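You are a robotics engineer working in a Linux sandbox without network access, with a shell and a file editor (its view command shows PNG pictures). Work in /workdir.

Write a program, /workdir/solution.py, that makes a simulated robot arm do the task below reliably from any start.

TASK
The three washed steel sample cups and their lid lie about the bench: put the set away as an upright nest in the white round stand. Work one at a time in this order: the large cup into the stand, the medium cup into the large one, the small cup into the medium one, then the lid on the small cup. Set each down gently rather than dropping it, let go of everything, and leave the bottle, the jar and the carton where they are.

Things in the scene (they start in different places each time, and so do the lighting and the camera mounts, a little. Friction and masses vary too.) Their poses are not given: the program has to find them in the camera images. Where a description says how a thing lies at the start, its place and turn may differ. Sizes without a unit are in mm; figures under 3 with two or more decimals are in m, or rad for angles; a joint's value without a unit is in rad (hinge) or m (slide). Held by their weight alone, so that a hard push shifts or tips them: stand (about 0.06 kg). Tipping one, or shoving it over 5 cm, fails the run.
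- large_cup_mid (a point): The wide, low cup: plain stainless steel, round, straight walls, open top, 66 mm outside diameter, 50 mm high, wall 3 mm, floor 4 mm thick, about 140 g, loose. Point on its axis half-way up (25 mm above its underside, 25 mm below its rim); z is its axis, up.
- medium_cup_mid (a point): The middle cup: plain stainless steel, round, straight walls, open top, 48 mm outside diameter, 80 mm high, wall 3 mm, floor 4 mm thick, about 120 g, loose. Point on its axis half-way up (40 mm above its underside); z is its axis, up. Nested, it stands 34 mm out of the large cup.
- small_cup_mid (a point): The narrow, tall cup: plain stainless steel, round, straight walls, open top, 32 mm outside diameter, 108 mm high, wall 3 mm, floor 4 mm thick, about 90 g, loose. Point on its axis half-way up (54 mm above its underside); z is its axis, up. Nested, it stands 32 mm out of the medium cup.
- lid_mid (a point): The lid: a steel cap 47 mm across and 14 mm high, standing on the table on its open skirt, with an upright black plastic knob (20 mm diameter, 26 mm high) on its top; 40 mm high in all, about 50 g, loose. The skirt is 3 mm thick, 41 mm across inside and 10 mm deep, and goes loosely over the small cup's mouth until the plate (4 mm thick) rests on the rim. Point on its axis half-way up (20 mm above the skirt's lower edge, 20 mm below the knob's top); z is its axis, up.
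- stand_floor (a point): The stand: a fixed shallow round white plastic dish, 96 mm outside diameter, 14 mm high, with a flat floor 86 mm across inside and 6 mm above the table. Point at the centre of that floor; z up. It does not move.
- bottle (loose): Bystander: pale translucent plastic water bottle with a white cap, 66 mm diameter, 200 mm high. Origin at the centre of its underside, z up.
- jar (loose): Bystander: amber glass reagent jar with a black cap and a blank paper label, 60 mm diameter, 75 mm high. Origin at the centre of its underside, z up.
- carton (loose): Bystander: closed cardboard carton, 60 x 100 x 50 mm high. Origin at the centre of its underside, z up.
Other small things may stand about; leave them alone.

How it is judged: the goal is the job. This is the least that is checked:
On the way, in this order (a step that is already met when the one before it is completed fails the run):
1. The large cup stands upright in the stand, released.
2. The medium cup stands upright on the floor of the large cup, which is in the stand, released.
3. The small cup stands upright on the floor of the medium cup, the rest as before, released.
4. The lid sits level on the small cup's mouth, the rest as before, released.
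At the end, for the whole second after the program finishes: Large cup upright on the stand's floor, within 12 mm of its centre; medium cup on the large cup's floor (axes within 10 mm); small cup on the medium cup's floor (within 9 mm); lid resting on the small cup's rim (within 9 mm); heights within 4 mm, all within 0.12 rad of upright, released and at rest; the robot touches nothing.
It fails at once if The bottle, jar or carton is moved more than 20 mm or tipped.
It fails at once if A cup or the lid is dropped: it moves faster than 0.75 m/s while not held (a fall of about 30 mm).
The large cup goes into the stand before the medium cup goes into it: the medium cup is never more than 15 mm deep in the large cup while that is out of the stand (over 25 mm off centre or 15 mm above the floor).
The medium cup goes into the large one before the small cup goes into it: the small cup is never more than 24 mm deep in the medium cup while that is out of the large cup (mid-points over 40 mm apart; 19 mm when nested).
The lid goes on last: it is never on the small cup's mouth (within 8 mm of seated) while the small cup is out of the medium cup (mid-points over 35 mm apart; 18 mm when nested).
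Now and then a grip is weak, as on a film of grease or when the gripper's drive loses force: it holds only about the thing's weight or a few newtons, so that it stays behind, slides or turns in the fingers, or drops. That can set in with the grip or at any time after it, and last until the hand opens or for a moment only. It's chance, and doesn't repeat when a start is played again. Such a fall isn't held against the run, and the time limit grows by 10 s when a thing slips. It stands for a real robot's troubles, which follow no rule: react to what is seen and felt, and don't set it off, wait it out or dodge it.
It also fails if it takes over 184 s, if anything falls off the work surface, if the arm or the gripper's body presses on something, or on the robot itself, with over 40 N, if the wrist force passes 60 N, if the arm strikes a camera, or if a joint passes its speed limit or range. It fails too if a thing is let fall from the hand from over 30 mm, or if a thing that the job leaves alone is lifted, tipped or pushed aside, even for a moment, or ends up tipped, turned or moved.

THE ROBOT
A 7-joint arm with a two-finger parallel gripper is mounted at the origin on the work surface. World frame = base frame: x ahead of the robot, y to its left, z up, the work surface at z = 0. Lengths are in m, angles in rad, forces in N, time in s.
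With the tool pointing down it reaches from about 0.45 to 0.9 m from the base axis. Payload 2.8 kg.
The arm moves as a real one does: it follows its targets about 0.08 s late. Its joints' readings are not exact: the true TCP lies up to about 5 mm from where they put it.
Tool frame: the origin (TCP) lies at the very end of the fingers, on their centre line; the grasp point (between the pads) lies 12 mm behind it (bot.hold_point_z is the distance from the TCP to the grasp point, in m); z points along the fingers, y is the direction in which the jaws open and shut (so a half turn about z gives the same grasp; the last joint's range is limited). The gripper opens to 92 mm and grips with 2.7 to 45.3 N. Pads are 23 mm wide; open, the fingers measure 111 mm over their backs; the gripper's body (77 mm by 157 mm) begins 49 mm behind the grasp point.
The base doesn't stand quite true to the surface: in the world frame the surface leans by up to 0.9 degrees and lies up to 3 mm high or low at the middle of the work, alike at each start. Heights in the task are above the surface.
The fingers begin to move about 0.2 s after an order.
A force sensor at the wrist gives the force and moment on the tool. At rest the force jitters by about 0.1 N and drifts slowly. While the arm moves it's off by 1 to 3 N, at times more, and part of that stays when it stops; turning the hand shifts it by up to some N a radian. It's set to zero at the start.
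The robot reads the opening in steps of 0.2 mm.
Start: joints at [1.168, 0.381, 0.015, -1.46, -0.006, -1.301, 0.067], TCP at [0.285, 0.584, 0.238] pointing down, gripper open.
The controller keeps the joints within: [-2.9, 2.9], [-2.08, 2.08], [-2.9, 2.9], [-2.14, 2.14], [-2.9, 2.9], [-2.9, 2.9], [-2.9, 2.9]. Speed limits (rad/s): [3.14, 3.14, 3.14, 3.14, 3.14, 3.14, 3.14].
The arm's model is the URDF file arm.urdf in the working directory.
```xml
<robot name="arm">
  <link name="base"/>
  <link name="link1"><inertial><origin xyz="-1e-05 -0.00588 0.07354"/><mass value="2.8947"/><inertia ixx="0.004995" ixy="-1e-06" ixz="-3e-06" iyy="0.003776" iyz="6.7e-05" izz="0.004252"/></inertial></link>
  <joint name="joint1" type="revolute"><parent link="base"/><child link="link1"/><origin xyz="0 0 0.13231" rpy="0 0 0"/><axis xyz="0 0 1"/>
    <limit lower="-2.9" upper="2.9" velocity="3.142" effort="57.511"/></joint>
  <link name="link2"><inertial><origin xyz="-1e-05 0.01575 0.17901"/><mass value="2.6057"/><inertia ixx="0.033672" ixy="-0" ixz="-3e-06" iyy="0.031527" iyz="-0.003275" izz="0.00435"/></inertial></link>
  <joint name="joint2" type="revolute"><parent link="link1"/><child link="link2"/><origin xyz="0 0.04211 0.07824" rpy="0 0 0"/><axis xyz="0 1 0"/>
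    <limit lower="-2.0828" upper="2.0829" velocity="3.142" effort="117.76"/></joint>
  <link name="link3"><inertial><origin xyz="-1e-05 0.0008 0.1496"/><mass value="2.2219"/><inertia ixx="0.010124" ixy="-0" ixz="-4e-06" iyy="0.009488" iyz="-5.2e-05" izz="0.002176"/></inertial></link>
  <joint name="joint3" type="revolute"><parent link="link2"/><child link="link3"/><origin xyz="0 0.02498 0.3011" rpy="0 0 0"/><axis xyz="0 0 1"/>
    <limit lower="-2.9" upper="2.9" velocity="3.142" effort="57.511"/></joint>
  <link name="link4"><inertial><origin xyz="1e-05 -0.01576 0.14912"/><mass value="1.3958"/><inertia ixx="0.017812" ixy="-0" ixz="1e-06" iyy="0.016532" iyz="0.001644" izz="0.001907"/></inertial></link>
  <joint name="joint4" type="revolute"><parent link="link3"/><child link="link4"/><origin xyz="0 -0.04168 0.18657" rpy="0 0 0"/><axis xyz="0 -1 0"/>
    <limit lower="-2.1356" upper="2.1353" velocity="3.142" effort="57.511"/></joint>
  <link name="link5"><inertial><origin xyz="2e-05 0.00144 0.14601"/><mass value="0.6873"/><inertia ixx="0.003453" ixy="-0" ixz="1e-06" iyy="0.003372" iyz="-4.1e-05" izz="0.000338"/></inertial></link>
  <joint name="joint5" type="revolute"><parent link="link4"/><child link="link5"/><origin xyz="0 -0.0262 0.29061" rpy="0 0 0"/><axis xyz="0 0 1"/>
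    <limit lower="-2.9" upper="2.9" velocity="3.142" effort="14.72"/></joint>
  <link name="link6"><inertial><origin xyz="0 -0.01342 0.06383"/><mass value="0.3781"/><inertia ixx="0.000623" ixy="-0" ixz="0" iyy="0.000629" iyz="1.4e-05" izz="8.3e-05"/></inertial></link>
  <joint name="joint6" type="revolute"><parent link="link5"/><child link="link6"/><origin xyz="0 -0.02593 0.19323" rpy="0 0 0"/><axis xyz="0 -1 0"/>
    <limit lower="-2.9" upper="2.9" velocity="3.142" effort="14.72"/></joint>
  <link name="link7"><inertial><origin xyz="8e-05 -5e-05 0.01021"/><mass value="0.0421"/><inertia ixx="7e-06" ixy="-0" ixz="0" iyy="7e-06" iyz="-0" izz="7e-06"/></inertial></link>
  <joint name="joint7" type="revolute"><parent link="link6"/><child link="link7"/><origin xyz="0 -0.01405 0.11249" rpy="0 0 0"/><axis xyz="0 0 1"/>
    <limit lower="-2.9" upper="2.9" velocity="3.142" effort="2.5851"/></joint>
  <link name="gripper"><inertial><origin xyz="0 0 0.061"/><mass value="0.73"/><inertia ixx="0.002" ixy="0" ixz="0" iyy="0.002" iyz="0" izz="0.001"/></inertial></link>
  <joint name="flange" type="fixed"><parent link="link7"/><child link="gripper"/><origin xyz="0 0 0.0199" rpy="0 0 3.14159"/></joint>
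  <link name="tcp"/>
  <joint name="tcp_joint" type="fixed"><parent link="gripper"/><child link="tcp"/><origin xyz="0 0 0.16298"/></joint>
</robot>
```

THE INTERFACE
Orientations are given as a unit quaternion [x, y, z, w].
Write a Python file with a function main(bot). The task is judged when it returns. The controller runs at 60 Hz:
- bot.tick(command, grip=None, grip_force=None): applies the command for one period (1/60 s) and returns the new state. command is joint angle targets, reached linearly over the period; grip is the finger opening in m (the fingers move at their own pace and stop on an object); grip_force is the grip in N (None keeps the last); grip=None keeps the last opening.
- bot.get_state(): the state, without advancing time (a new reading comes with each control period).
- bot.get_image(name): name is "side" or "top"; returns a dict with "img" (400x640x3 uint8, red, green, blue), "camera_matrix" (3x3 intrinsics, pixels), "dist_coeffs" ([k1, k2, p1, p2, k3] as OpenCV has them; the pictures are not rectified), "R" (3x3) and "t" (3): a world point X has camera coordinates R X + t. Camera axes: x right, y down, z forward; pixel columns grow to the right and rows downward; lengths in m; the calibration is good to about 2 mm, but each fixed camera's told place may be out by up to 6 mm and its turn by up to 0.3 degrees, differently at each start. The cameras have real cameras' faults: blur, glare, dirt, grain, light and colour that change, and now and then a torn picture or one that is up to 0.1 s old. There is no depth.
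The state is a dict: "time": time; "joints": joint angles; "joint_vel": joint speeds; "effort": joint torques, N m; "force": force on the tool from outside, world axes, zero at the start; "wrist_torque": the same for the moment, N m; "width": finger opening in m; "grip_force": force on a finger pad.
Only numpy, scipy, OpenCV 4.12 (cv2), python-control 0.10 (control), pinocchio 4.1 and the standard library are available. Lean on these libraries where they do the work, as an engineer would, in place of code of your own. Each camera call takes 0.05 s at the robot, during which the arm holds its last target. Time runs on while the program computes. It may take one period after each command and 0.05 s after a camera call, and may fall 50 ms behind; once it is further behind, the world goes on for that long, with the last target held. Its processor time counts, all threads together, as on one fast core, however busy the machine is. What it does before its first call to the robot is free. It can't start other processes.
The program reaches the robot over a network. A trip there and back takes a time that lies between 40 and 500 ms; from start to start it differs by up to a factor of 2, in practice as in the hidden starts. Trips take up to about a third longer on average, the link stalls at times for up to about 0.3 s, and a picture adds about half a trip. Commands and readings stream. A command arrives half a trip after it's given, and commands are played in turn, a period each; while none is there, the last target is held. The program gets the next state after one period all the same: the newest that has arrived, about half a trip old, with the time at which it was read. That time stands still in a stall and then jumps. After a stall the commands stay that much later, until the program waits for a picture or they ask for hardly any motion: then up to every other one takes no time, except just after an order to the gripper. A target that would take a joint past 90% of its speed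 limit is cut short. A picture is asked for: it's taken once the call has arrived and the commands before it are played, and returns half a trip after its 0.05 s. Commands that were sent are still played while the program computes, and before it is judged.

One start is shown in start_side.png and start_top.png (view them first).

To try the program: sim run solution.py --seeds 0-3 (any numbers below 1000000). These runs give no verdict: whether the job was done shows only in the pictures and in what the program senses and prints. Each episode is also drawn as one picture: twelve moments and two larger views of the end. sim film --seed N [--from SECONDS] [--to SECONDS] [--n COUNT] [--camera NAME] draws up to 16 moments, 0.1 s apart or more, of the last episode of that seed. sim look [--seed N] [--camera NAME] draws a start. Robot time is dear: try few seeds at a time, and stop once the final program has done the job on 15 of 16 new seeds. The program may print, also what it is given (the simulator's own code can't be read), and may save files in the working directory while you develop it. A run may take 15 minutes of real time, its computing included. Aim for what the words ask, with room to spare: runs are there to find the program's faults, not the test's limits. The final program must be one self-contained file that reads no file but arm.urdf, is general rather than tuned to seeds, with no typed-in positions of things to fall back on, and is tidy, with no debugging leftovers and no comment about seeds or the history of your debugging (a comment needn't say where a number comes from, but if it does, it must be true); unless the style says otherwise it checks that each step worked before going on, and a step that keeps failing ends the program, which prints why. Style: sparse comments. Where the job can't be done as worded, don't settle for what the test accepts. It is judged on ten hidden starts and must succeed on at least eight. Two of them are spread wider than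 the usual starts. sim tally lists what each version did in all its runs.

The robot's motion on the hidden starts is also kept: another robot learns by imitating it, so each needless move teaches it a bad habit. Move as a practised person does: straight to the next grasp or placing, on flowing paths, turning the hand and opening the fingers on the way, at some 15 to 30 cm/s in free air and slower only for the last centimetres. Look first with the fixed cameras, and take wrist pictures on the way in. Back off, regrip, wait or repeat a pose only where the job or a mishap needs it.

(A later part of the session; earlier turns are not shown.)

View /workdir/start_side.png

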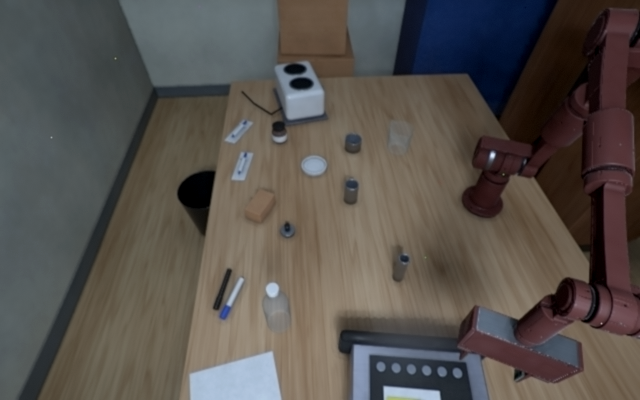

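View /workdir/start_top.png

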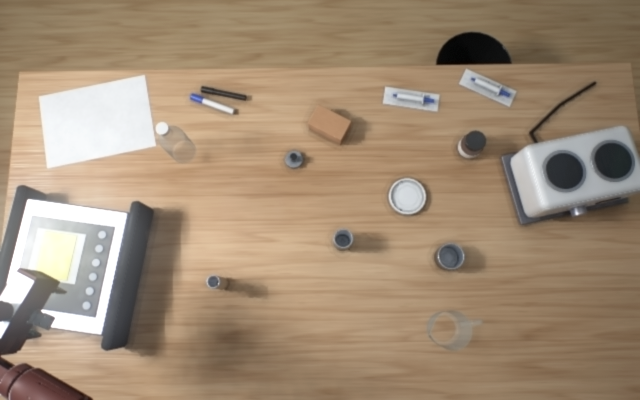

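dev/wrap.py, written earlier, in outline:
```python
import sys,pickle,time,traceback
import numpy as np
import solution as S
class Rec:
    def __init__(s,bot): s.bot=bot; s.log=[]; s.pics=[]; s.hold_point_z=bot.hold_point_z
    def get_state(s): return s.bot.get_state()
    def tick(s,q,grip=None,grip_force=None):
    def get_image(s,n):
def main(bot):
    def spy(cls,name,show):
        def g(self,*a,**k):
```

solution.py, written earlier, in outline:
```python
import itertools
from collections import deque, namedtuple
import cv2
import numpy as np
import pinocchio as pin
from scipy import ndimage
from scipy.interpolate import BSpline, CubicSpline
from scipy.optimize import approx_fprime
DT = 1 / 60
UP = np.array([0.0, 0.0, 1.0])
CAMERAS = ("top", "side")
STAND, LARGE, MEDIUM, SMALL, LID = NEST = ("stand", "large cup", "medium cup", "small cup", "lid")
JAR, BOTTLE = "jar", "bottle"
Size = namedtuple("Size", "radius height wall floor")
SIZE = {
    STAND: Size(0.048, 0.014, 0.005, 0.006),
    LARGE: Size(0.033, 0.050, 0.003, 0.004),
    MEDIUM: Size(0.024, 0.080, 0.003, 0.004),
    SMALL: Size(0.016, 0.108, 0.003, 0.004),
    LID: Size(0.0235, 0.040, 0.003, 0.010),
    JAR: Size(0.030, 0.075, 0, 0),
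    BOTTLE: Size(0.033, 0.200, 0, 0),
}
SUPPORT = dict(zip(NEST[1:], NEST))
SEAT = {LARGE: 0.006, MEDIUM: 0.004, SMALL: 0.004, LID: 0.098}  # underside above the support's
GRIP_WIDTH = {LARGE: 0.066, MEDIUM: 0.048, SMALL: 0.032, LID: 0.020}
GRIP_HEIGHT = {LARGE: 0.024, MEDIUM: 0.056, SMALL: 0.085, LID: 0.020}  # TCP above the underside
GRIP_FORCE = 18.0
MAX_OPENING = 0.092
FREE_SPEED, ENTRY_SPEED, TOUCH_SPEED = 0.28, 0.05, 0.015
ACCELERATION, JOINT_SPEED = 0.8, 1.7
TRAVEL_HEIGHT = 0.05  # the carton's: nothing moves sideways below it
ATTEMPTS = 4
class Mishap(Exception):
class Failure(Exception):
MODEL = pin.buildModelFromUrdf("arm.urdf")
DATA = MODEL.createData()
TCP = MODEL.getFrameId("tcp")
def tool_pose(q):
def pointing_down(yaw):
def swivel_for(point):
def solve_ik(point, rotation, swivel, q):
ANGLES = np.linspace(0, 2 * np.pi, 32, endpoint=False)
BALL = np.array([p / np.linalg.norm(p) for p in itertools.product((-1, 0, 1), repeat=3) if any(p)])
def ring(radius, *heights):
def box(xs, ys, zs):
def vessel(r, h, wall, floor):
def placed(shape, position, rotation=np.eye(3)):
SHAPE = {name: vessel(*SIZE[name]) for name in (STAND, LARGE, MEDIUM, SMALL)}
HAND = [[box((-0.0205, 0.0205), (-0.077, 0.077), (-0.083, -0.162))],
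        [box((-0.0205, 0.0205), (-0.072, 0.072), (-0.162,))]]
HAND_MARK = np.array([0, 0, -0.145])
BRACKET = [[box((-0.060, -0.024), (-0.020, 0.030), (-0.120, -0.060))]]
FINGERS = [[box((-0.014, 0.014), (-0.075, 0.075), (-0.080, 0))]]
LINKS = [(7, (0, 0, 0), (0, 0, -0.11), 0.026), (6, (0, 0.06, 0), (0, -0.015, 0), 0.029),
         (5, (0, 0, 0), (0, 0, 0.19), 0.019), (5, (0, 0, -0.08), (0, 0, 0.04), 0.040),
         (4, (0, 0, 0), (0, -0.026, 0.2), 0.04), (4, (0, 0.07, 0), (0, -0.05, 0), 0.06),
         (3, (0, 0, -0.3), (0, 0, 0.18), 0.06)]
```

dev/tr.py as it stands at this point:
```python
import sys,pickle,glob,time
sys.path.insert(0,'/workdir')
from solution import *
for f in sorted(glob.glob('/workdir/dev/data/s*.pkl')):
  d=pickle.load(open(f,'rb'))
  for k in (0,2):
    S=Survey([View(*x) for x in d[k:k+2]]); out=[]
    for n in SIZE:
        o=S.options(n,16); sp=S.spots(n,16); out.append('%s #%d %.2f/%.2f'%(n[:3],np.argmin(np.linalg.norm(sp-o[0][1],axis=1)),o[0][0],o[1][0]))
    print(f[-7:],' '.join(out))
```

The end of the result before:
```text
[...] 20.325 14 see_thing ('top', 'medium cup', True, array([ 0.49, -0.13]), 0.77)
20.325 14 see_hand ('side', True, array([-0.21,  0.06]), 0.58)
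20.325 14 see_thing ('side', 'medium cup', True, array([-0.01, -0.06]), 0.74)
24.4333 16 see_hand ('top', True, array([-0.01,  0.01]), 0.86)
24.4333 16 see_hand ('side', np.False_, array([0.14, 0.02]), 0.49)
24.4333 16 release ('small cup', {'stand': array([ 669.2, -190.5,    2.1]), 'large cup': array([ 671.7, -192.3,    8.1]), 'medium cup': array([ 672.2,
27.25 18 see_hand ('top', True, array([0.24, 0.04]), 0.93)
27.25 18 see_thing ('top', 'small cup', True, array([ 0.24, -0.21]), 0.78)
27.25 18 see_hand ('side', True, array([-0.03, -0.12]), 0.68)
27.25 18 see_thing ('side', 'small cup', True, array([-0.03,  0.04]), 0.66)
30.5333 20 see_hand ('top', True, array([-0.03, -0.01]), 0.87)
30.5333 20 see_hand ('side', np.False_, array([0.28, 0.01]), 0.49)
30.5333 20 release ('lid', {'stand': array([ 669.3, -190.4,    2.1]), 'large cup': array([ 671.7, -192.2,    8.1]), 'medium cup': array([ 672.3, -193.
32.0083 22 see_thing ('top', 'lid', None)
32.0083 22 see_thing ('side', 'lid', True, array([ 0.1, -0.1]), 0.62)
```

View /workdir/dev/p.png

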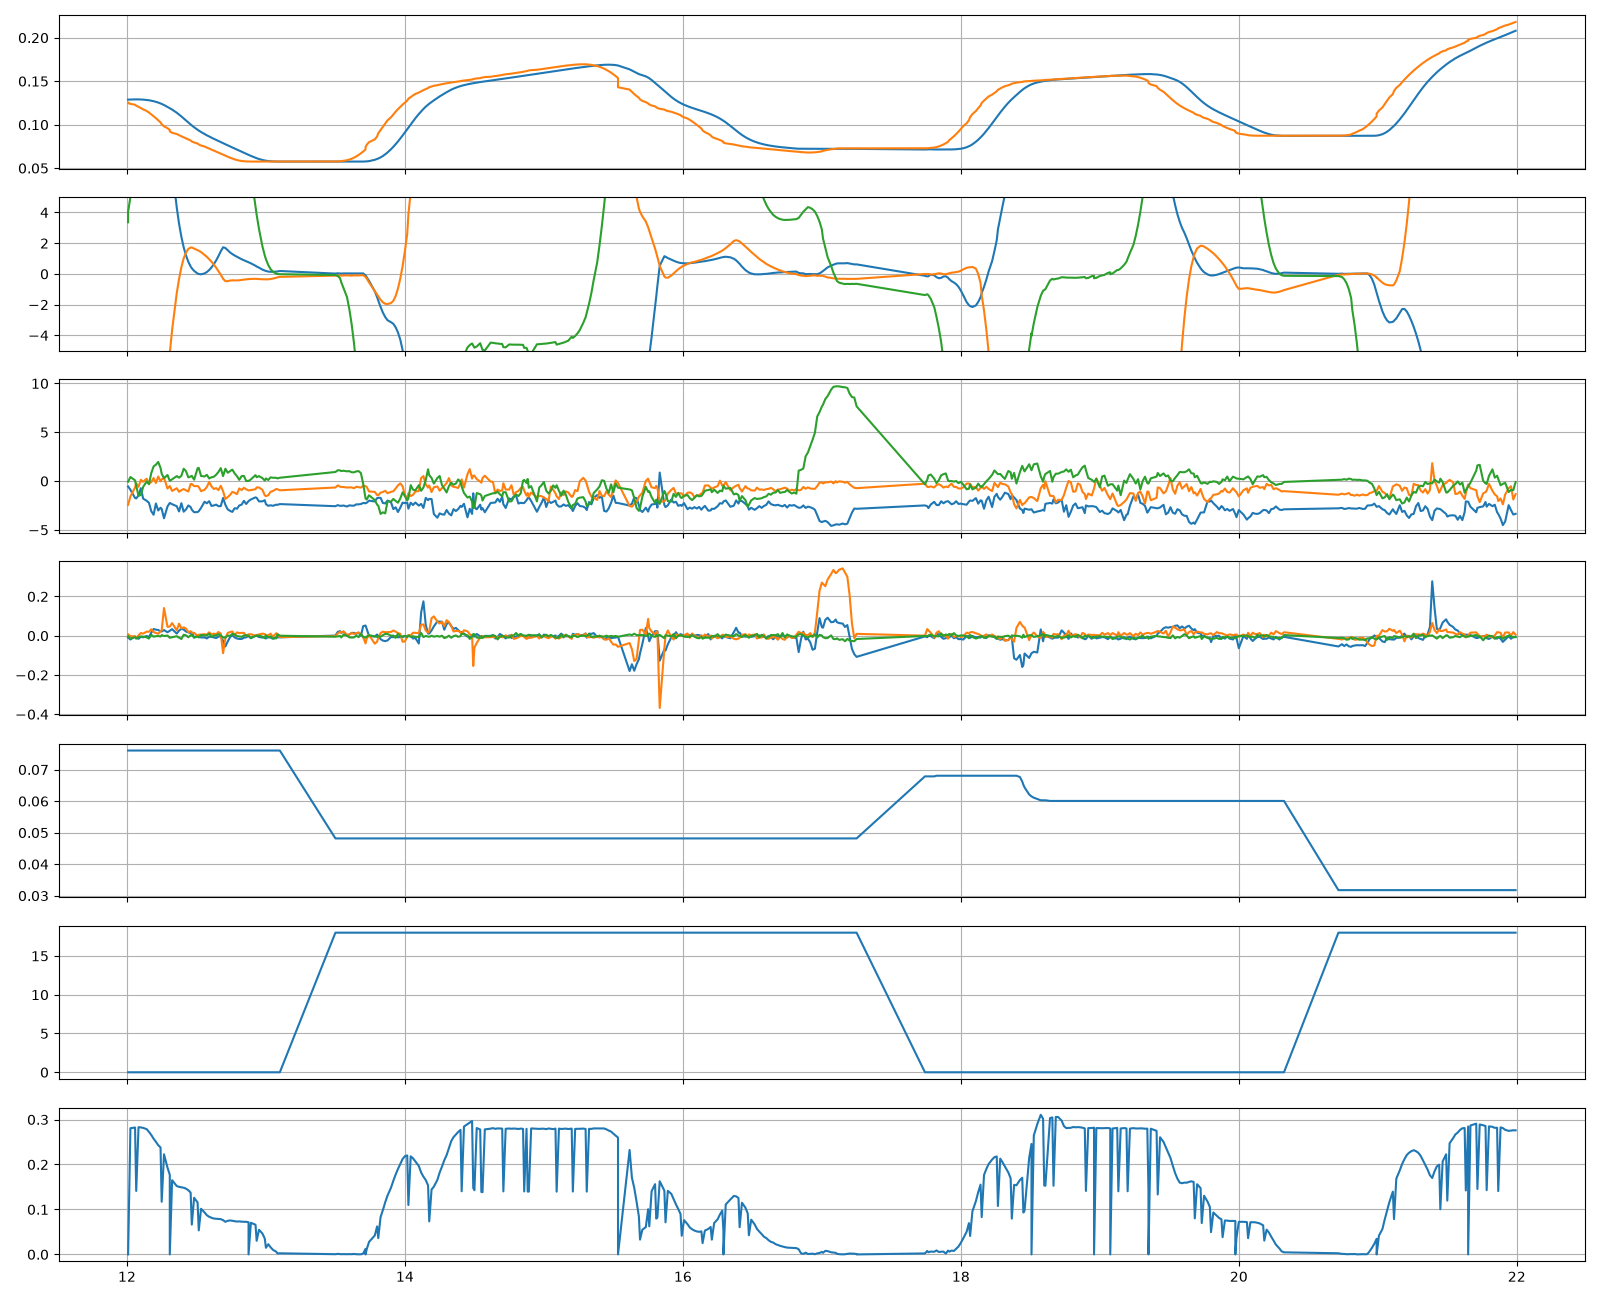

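```bash
cd /workdir; cat > dev/drop.py <<'E'
import sys,pickle,traceback
import numpy as np
sys.path.insert(0,'/workdir'); sys.path.insert(0,'/workdir/dev')
from solution import *
from wrap import Rec
def main(bot):
    r=Rec(bot); out=[]
    try:
        j=Job(r); a=j.arm
        for name,h in ((LARGE,.05),(MEDIUM,.06),(SMALL,.07),(LID,.09)):
            j.pick(name); p=j.target; goal=j.world.part(STAND)+[0,0,h+GRIP_HEIGHT[name]]
            T=j.route(goal,a.yaw,p[2]+.05,goal[2]+.01,lambda z:.2,.09); k=int(len(T)*.3); j.load=None
            j.follow(T[:k]); a.grip(.092); j.follow(T[k:k+22]); a.brake(T[k+22]-T[k+21])
            j.follow(j.line(np.r_[j.target[:2],.22],.25))
        j.follow(j.route(np.array([.3,-.42,.24]),0,0,0,lambda z:.3,.09)); a.settle(); a.look(); a.hold(1); a.look()
        pickle.dump((r.log,r.pics,j.world),open('/workdir/dev/last.pkl','wb'))
    except Exception: print(traceback.format_exc())
E
for s in 4 17 23; do sim run dev/drop.py --seeds $s; mv dev/last.pkl dev/data/drop$s.pkl; done
cat > dev/showdrop.py <<'E'
import sys,pickle; sys.path.insert(0,'/workdir')
from solution import *
rows=[]
for s in sys.argv[1:]:
    log,pics,W=pickle.load(open(f'/workdir/dev/data/drop{s}.pkl','rb'))
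    g=lambda im:np.clip(im*(150/im.mean()),0,255).astype(np.uint8)[...,::-1]
    rows.append(np.hstack([cv2.resize(g(pics[-2][1]['img'][110:320,140:500]),None,fx=3,fy=3,interpolation=cv2.INTER_CUBIC),cv2.resize(g(pics[-1][1]['img'][120:330,220:450]),None,fx=3,fy=3,interpolation=cv2.INTER_CUBIC)]))
cv2.imwrite('/workdir/dev/g.png',np.vstack(rows))
E
python dev/showdrop.py 4 17 23
```

View /workdir/dev/g.png

```text
seed 4: ran (28.87 s, 0.38 s of it while the program computed)
  peaks (forces smoothed over 0.04 s; joint_speed as a share of its limit): {'wrist_N': 3.06, 'joint_speed': 0.2}
seed 4 drawn, picture: /workdir/pics/film_18_4.png
1 run
seed 17: ran (28.18 s, 0.28 s of it while the program computed)
  peaks (forces smoothed over 0.04 s; joint_speed as a share of its limit): {'wrist_N': 3.61, 'joint_speed': 0.31}
seed 17 drawn, picture: /workdir/pics/film_19_17.png
1 run
seed 23: ran (27.76 s, 0.23 s of it while the program computed)
  peaks (forces smoothed over 0.04 s; joint_speed as a share of its limit): {'wrist_N': 2.57, 'joint_speed': 0.27}
seed 23 drawn, picture: /workdir/pics/film_20_23.png
1 run
```

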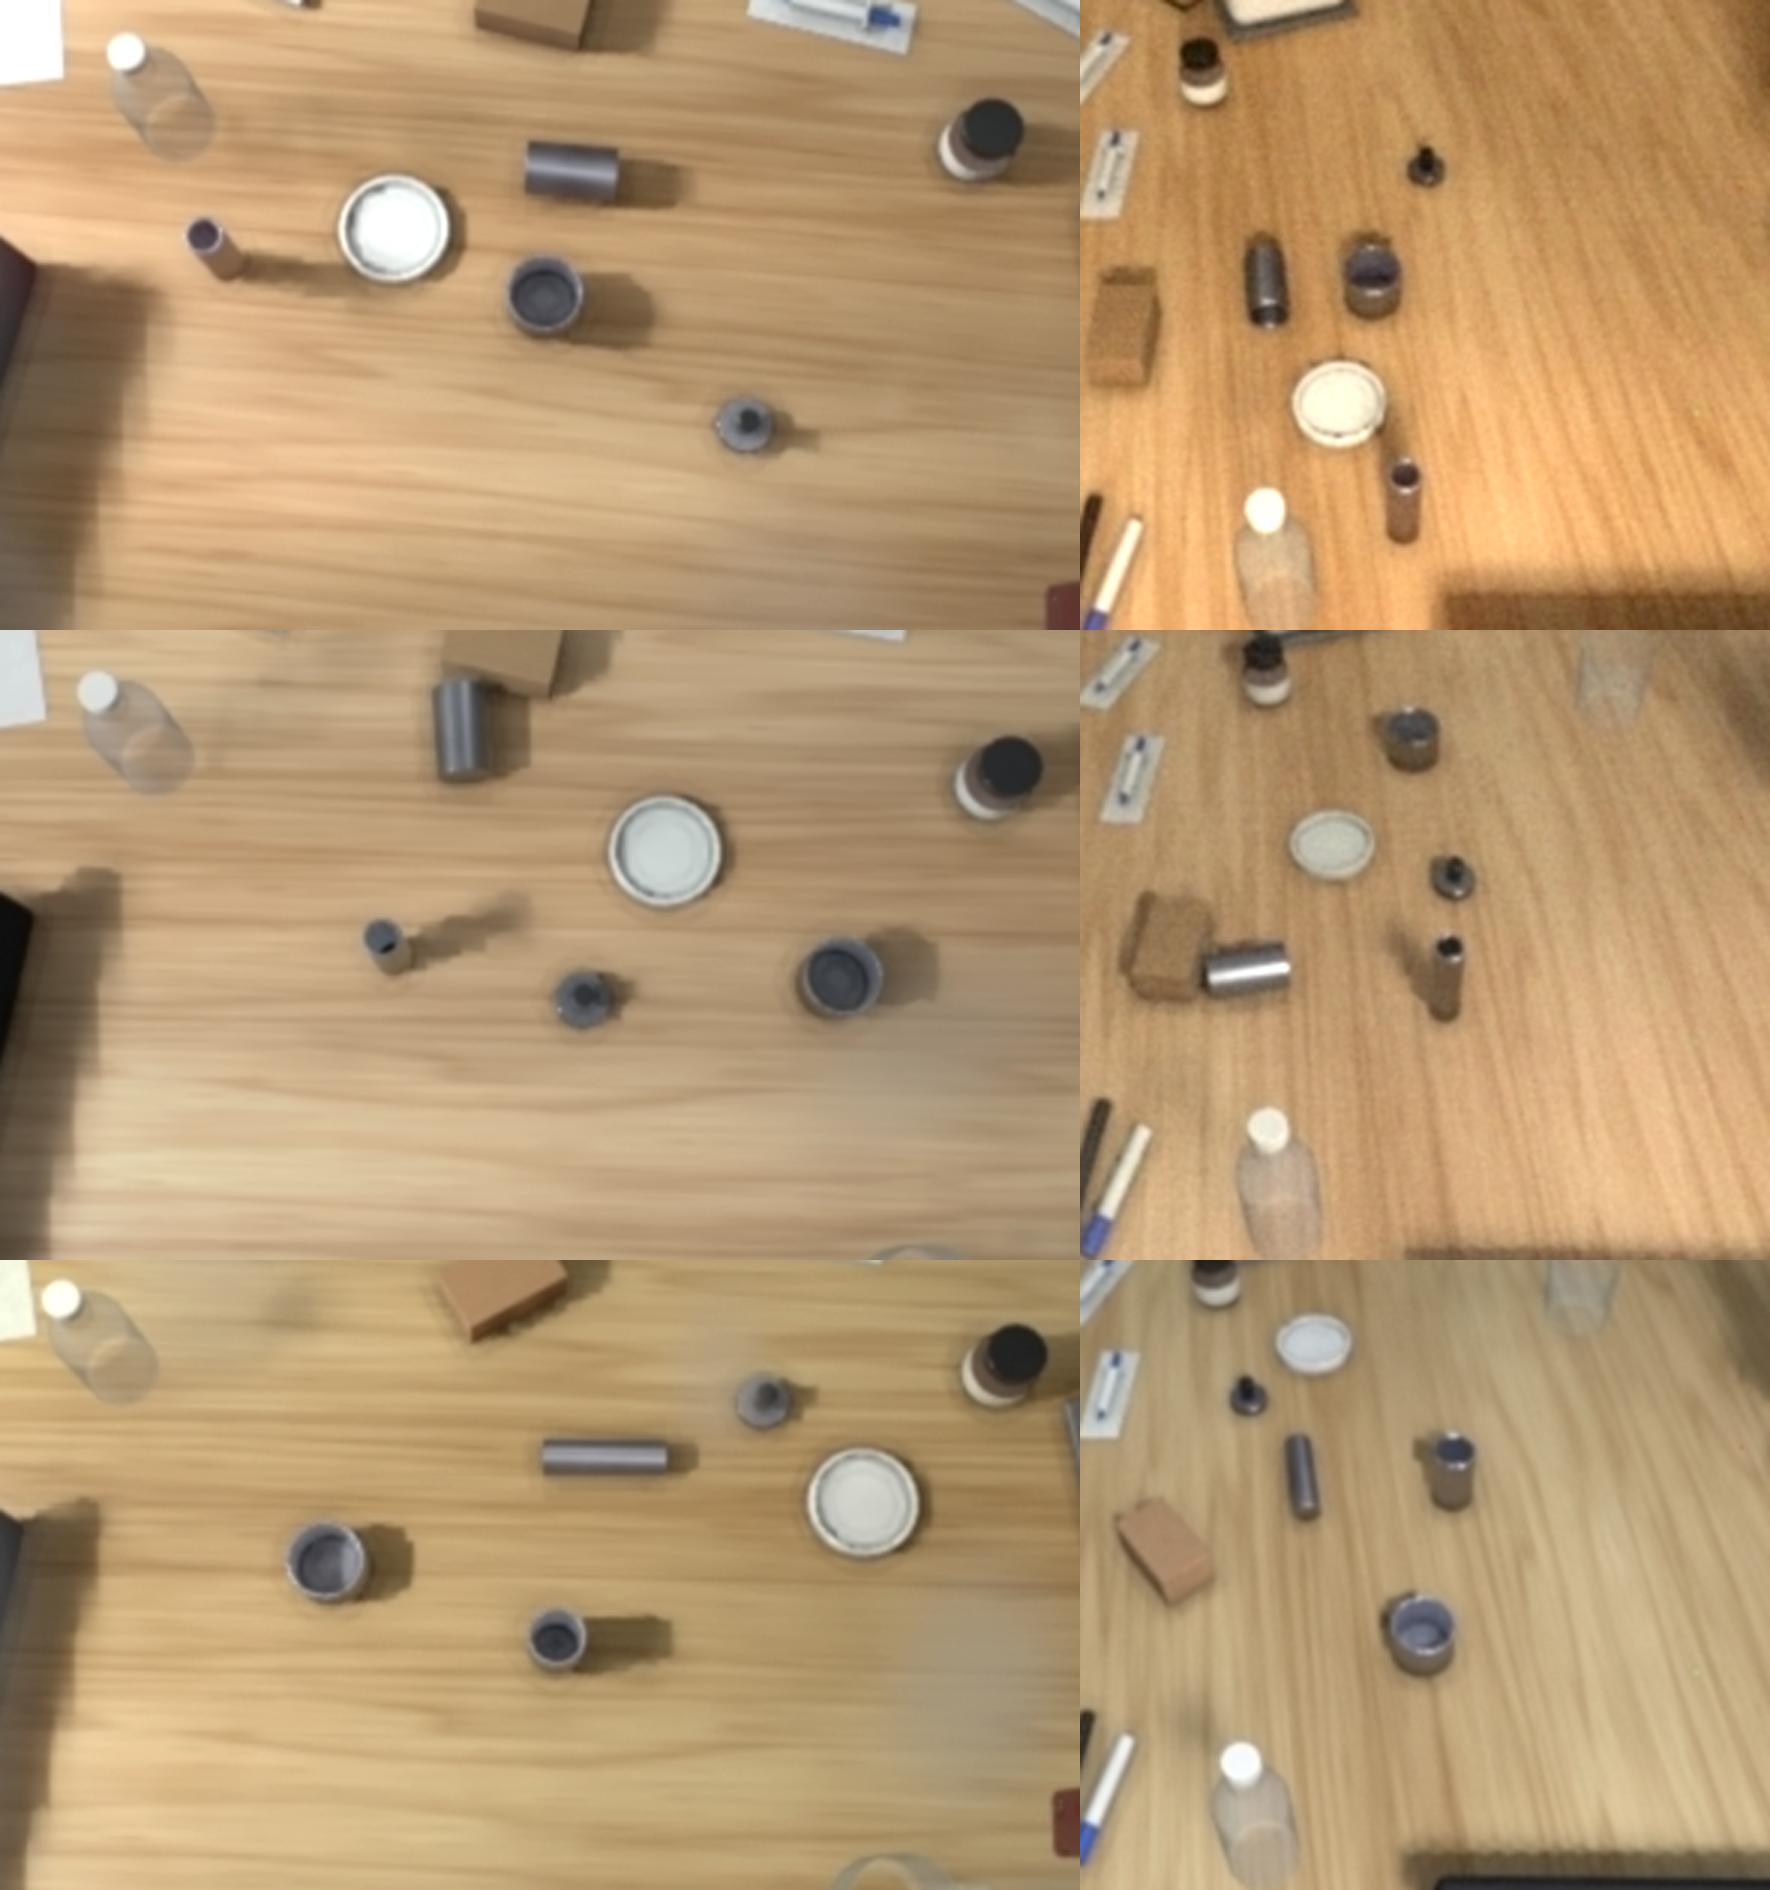

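```bash
cd /workdir; cat > dev/hv.py <<'E'
import sys,pickle; sys.path.insert(0,'/workdir')
from solution import *
np.set_printoptions(precision=2,suppress=True,linewidth=200)
T=[]
for f,idx in (('runs/r0',(2,4,6,8,12,16)),('runs/r1',(2,4,6,8,10,16))):
    log,pics,_=pickle.load(open(f'/workdir/dev/{f}.pkl','rb'))
    for c in (0,1):
      row=[]
      for i in idx:
        n,d,_=pics[i+c]; q=pics[i+1][2]['joints']; v=View(n,d); M=tool_pose(q)
        H=arm_shape(q)+(placed(BRACKET,M.translation,M.rotation) if M.actInv(v.eye)[0]<.1 else [])
        sh=placed(HAND,M.translation,M.rotation); m=v.match(sh,5,hidden=H,least_seen=.05)
        u=v.project(M.act(HAND_MARK))[0].round()
        im=cv2.getRectSubPix(d['img'],(81,81),tuple(u))[...,::-1]; im=np.clip(im*(130/im.mean()),0,255).astype(np.uint8)
        im=cv2.resize(im,None,fx=4,fy=4,interpolation=cv2.INTER_CUBIC)
        for L,col in ((H,(255,0,0)),(sh,(0,255,0))):
            for l in L: cv2.polylines(im,[cv2.convexHull(((v.project(l[0])+(m.shift if m else 0)-u+40.5)*4).astype(np.int32))],True,col)
        if m: cv2.putText(im,'%s %.2f %s'%(m.shift,m.quality,np.sqrt(np.diag(m.spread))),(2,14),0,.45,(255,255,255))
        row.append(im)
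      T.append(np.hstack(row))
cv2.imwrite('/workdir/dev/g.png',np.vstack(T))
E
python dev/hv.py
cat > dev/tc.py <<'E'
import sys,pickle,glob,time; sys.path.insert(0,'/workdir')
from solution import *
np.set_printoptions(precision=2,suppress=True,linewidth=200)
CART=[[box((-.03,.03),(-.05,.05),zs)] for zs in ((0,.05),(.05,))]
for f in sorted(glob.glob('/workdir/dev/data/s*.pkl')):
    d=pickle.load(open(f,'rb')); S=Survey([View(*x) for x in d[:2]])
    score=0
    for v,ft,amb in zip(S.views,S.features,S.ambient):
        cue=v.rectified((-ft[...,1]-.5*ft[...,0]+ft[...,2])/amb,.04); score+=(cv2.GaussianBlur(cue,(0,0),5)-cv2.GaussianBlur(cue,(0,0),12))
    score*=(GRID_RADIUS>.35)&(GRID_RADIUS<.97)&(abs(GRID[...,1])<.55)
    pk=(score==cv2.dilate(score,np.ones((9,9))))&(score>0); sp=GRID[pk][np.argsort(-score[pk])[:12]]
    res=[]
    for i,p in enumerate(sp):
        best=max(([v.match(placed(CART,np.r_[p,0],pin.exp3(UP*a)),6,[(-.35,-.25),(-.12,-.2)],refine=False,least_seen=0).quality for v in S.views] for a in np.arange(0,np.pi,np.pi/8)),key=sum)
        res.append((round(float(np.mean(best)),2),i,p,np.array(best)))
    print(f[-7:],sorted(res,key=lambda r:-r[0])[:3])
E
python dev/tc.py
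```

View /workdir/dev/g.png

```text
/s0.pkl [(0.28, 10, array([0.67, 0.55]), array([0.19, 0.38])), (0.27, 1, array([ 0.58, -0.44]), array([0.22, 0.32])), (0.25, 4, array([0.57, 0.55]), array([0.15, 0.35]))]
/s1.pkl [(0.32, 2, array([ 0.76, -0.07]), array([0.33, 0.31])), (0.29, 1, array([ 0.48, -0.55]), array([0.26, 0.32])), (0.25, 5, array([0.57, 0.55]), array([0.17, 0.33]))]
s10.pkl [(0.3, 5, array([0.67, 0.55]), array([0.19, 0.4 ])), (0.25, 1, array([ 0.73, -0.53]), array([0.14, 0.35])), (0.22, 2, array([0.37, 0.46]), array([0.22, 0.22]))]
s11.pkl [(0.27, 3, array([0.5 , 0.42]), array([0.32, 0.23])), (0.27, 5, array([ 0.97, -0.05]), array([0.24, 0.29])), (0.25, 4, array([0.34, 0.28]), array([0.35, 0.15]))]
s13.pkl [(0.24, 1, array([ 0.49, -0.55]), array([0.22, 0.25])), (0.24, 4, array([0.58, 0.55]), array([0.18, 0.31])), (0.23, 6, array([ 0.84, -0.34]), array([0.22, 0.24]))]
s16.pkl [(0.29, 11, array([0.57, 0.55]), array([0.19, 0.39])), (0.28, 5, array([0.67, 0.5 ]), array([0.21, 0.34])), (0.28, 6, array([0.66, 0.55]), array([0.19, 0.37]))]
s17.pkl [(0.3, 1, array([0.56, 0.55]), array([0.18, 0.42])), (0.26, 5, array([ 0.58, -0.44]), array([0.22, 0.3 ])), (0.26, 11, array([ 0.96, -0.16]), array([0.31, 0.22]))]
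s18.pkl [(0.23, 5, array([ 0.49, -0.55]), array([0.2 , 0.25])), (0.22, 1, array([ 0.73, -0.52]), array([0.15, 0.28])), (0.22, 4, array([ 0.73, -0.  ]), array([0.24, 0.2 ]))]
/s2.pkl [(0.28, 5, array([ 0.82, -0.37]), array([0.29, 0.28])), (0.25, 8, array([0.58, 0.55]), array([0.17, 0.34])), (0.23, 10, array([0.82, 0.44]), array([0.24, 0.21]))]
s22.pkl [(0.29, 4, array([0.66, 0.55]), array([0.23, 0.35])), (0.29, 9, array([ 0.96, -0.14]), array([0.29, 0.3 ])), (0.28, 7, array([0.97, 0.02]), array([0.33, 0.23]))]
s23.pkl [(0.34, 11, array([0.76, 0.05]), array([0.38, 0.31])), (0.31, 1, array([ 0.7 , -0.46]), array([0.19, 0.42])), (0.26, 2, array([ 0.73, -0.54]), array([0.11, 0.42]))]
/s4.pkl [(0.26, 7, array([0.66, 0.53]), array([0.21, 0.32])), (0.25, 6, array([ 0.71, -0.42]), array([0.11, 0.4 ])), (0.24, 3, array([0.36, 0.43]), array([0.22, 0.26]))]
/s8.pkl [(0.3, 4, array([ 0.81, -0.08]), array([0.22, 0.38])), (0.29, 11, array([0.66, 0.55]), array([0.19, 0.4 ])), (0.25, 3, array([0.57, 0.55]), array([0.16, 0.33]))]
```

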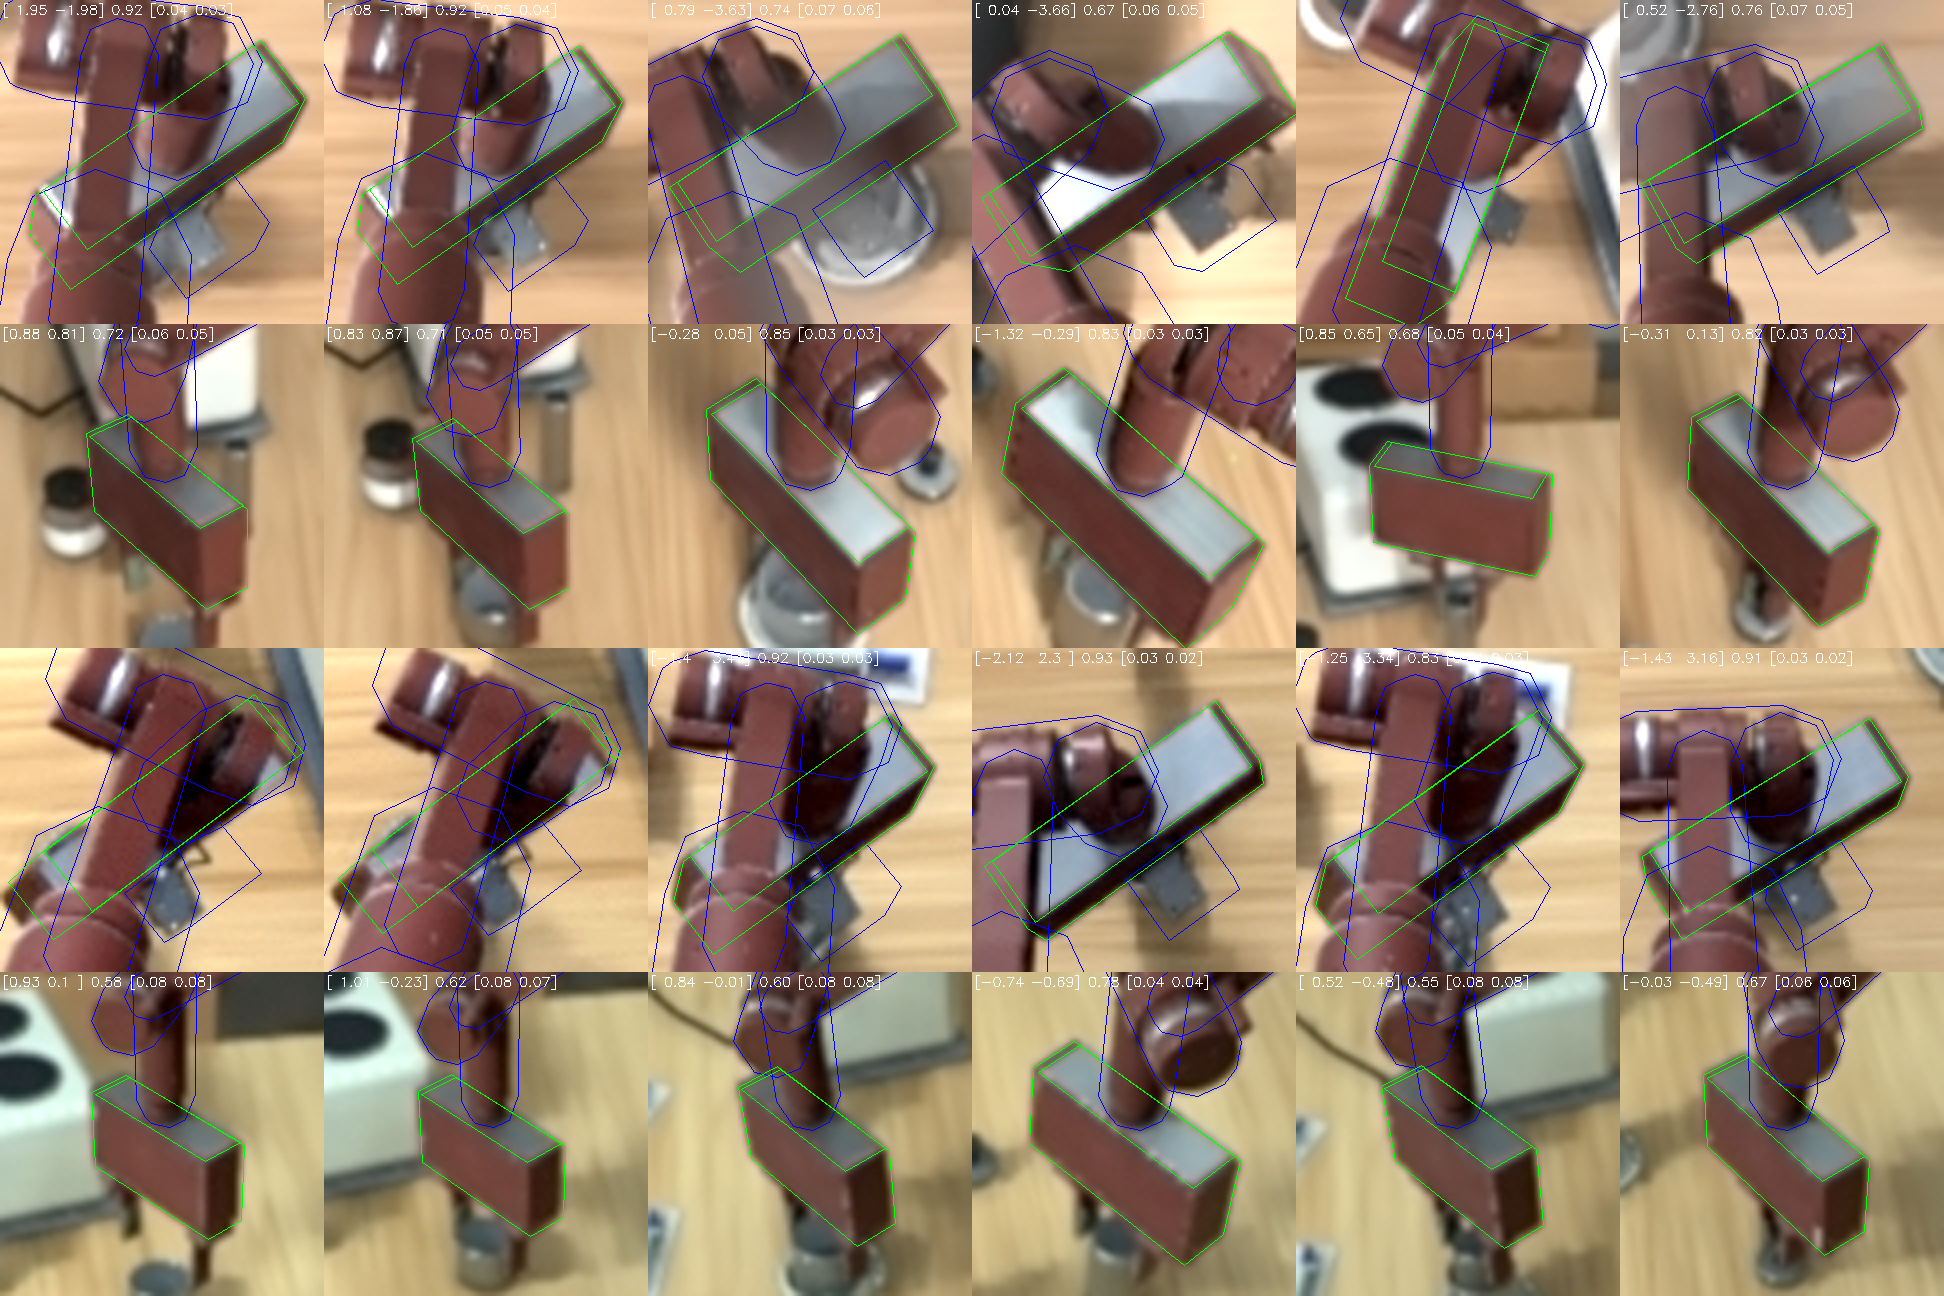

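```bash
cd /workdir; cat > dev/tb.py <<'E'
import sys,pickle,glob,time; sys.path.insert(0,'/workdir')
from solution import *
T=[]
for f in sorted(glob.glob('/workdir/dev/data/s*.pkl'))[:12]:
    d=pickle.load(open(f,'rb')); S=Survey([View(*x) for x in d[:2]])
    v=S.views[0]; l=v.rectified(S.features[0][...,0]/S.ambient[0],.02)
    e=ndimage.gaussian_gradient_magnitude(l,1); thr=max(0.022,3.5*np.median(e[50:140,80:240]))
    room=ndimage.distance_transform_edt(e<thr)*CELL
    im=cv2.cvtColor(np.clip(l*150,0,255).astype(np.uint8),8); im[e>=thr]=(0,0,255); im[room>.045,1]=220
    T.append(cv2.resize(im[::-1,::-1],None,fx=1.5,fy=1.5)); print(thr)
cv2.imwrite('/workdir/dev/g.png',np.vstack([np.hstack(T[i*4:i*4+4]) for i in range(3)]))
E
python dev/tb.py | xargs
```

View /workdir/dev/g.png

```text
0.04038389 0.053268213 0.042951968 0.026576972 0.047341574 0.04912713 0.04667198 0.03553451 0.051497072 0.0439363 0.047499157 0.048764527
```

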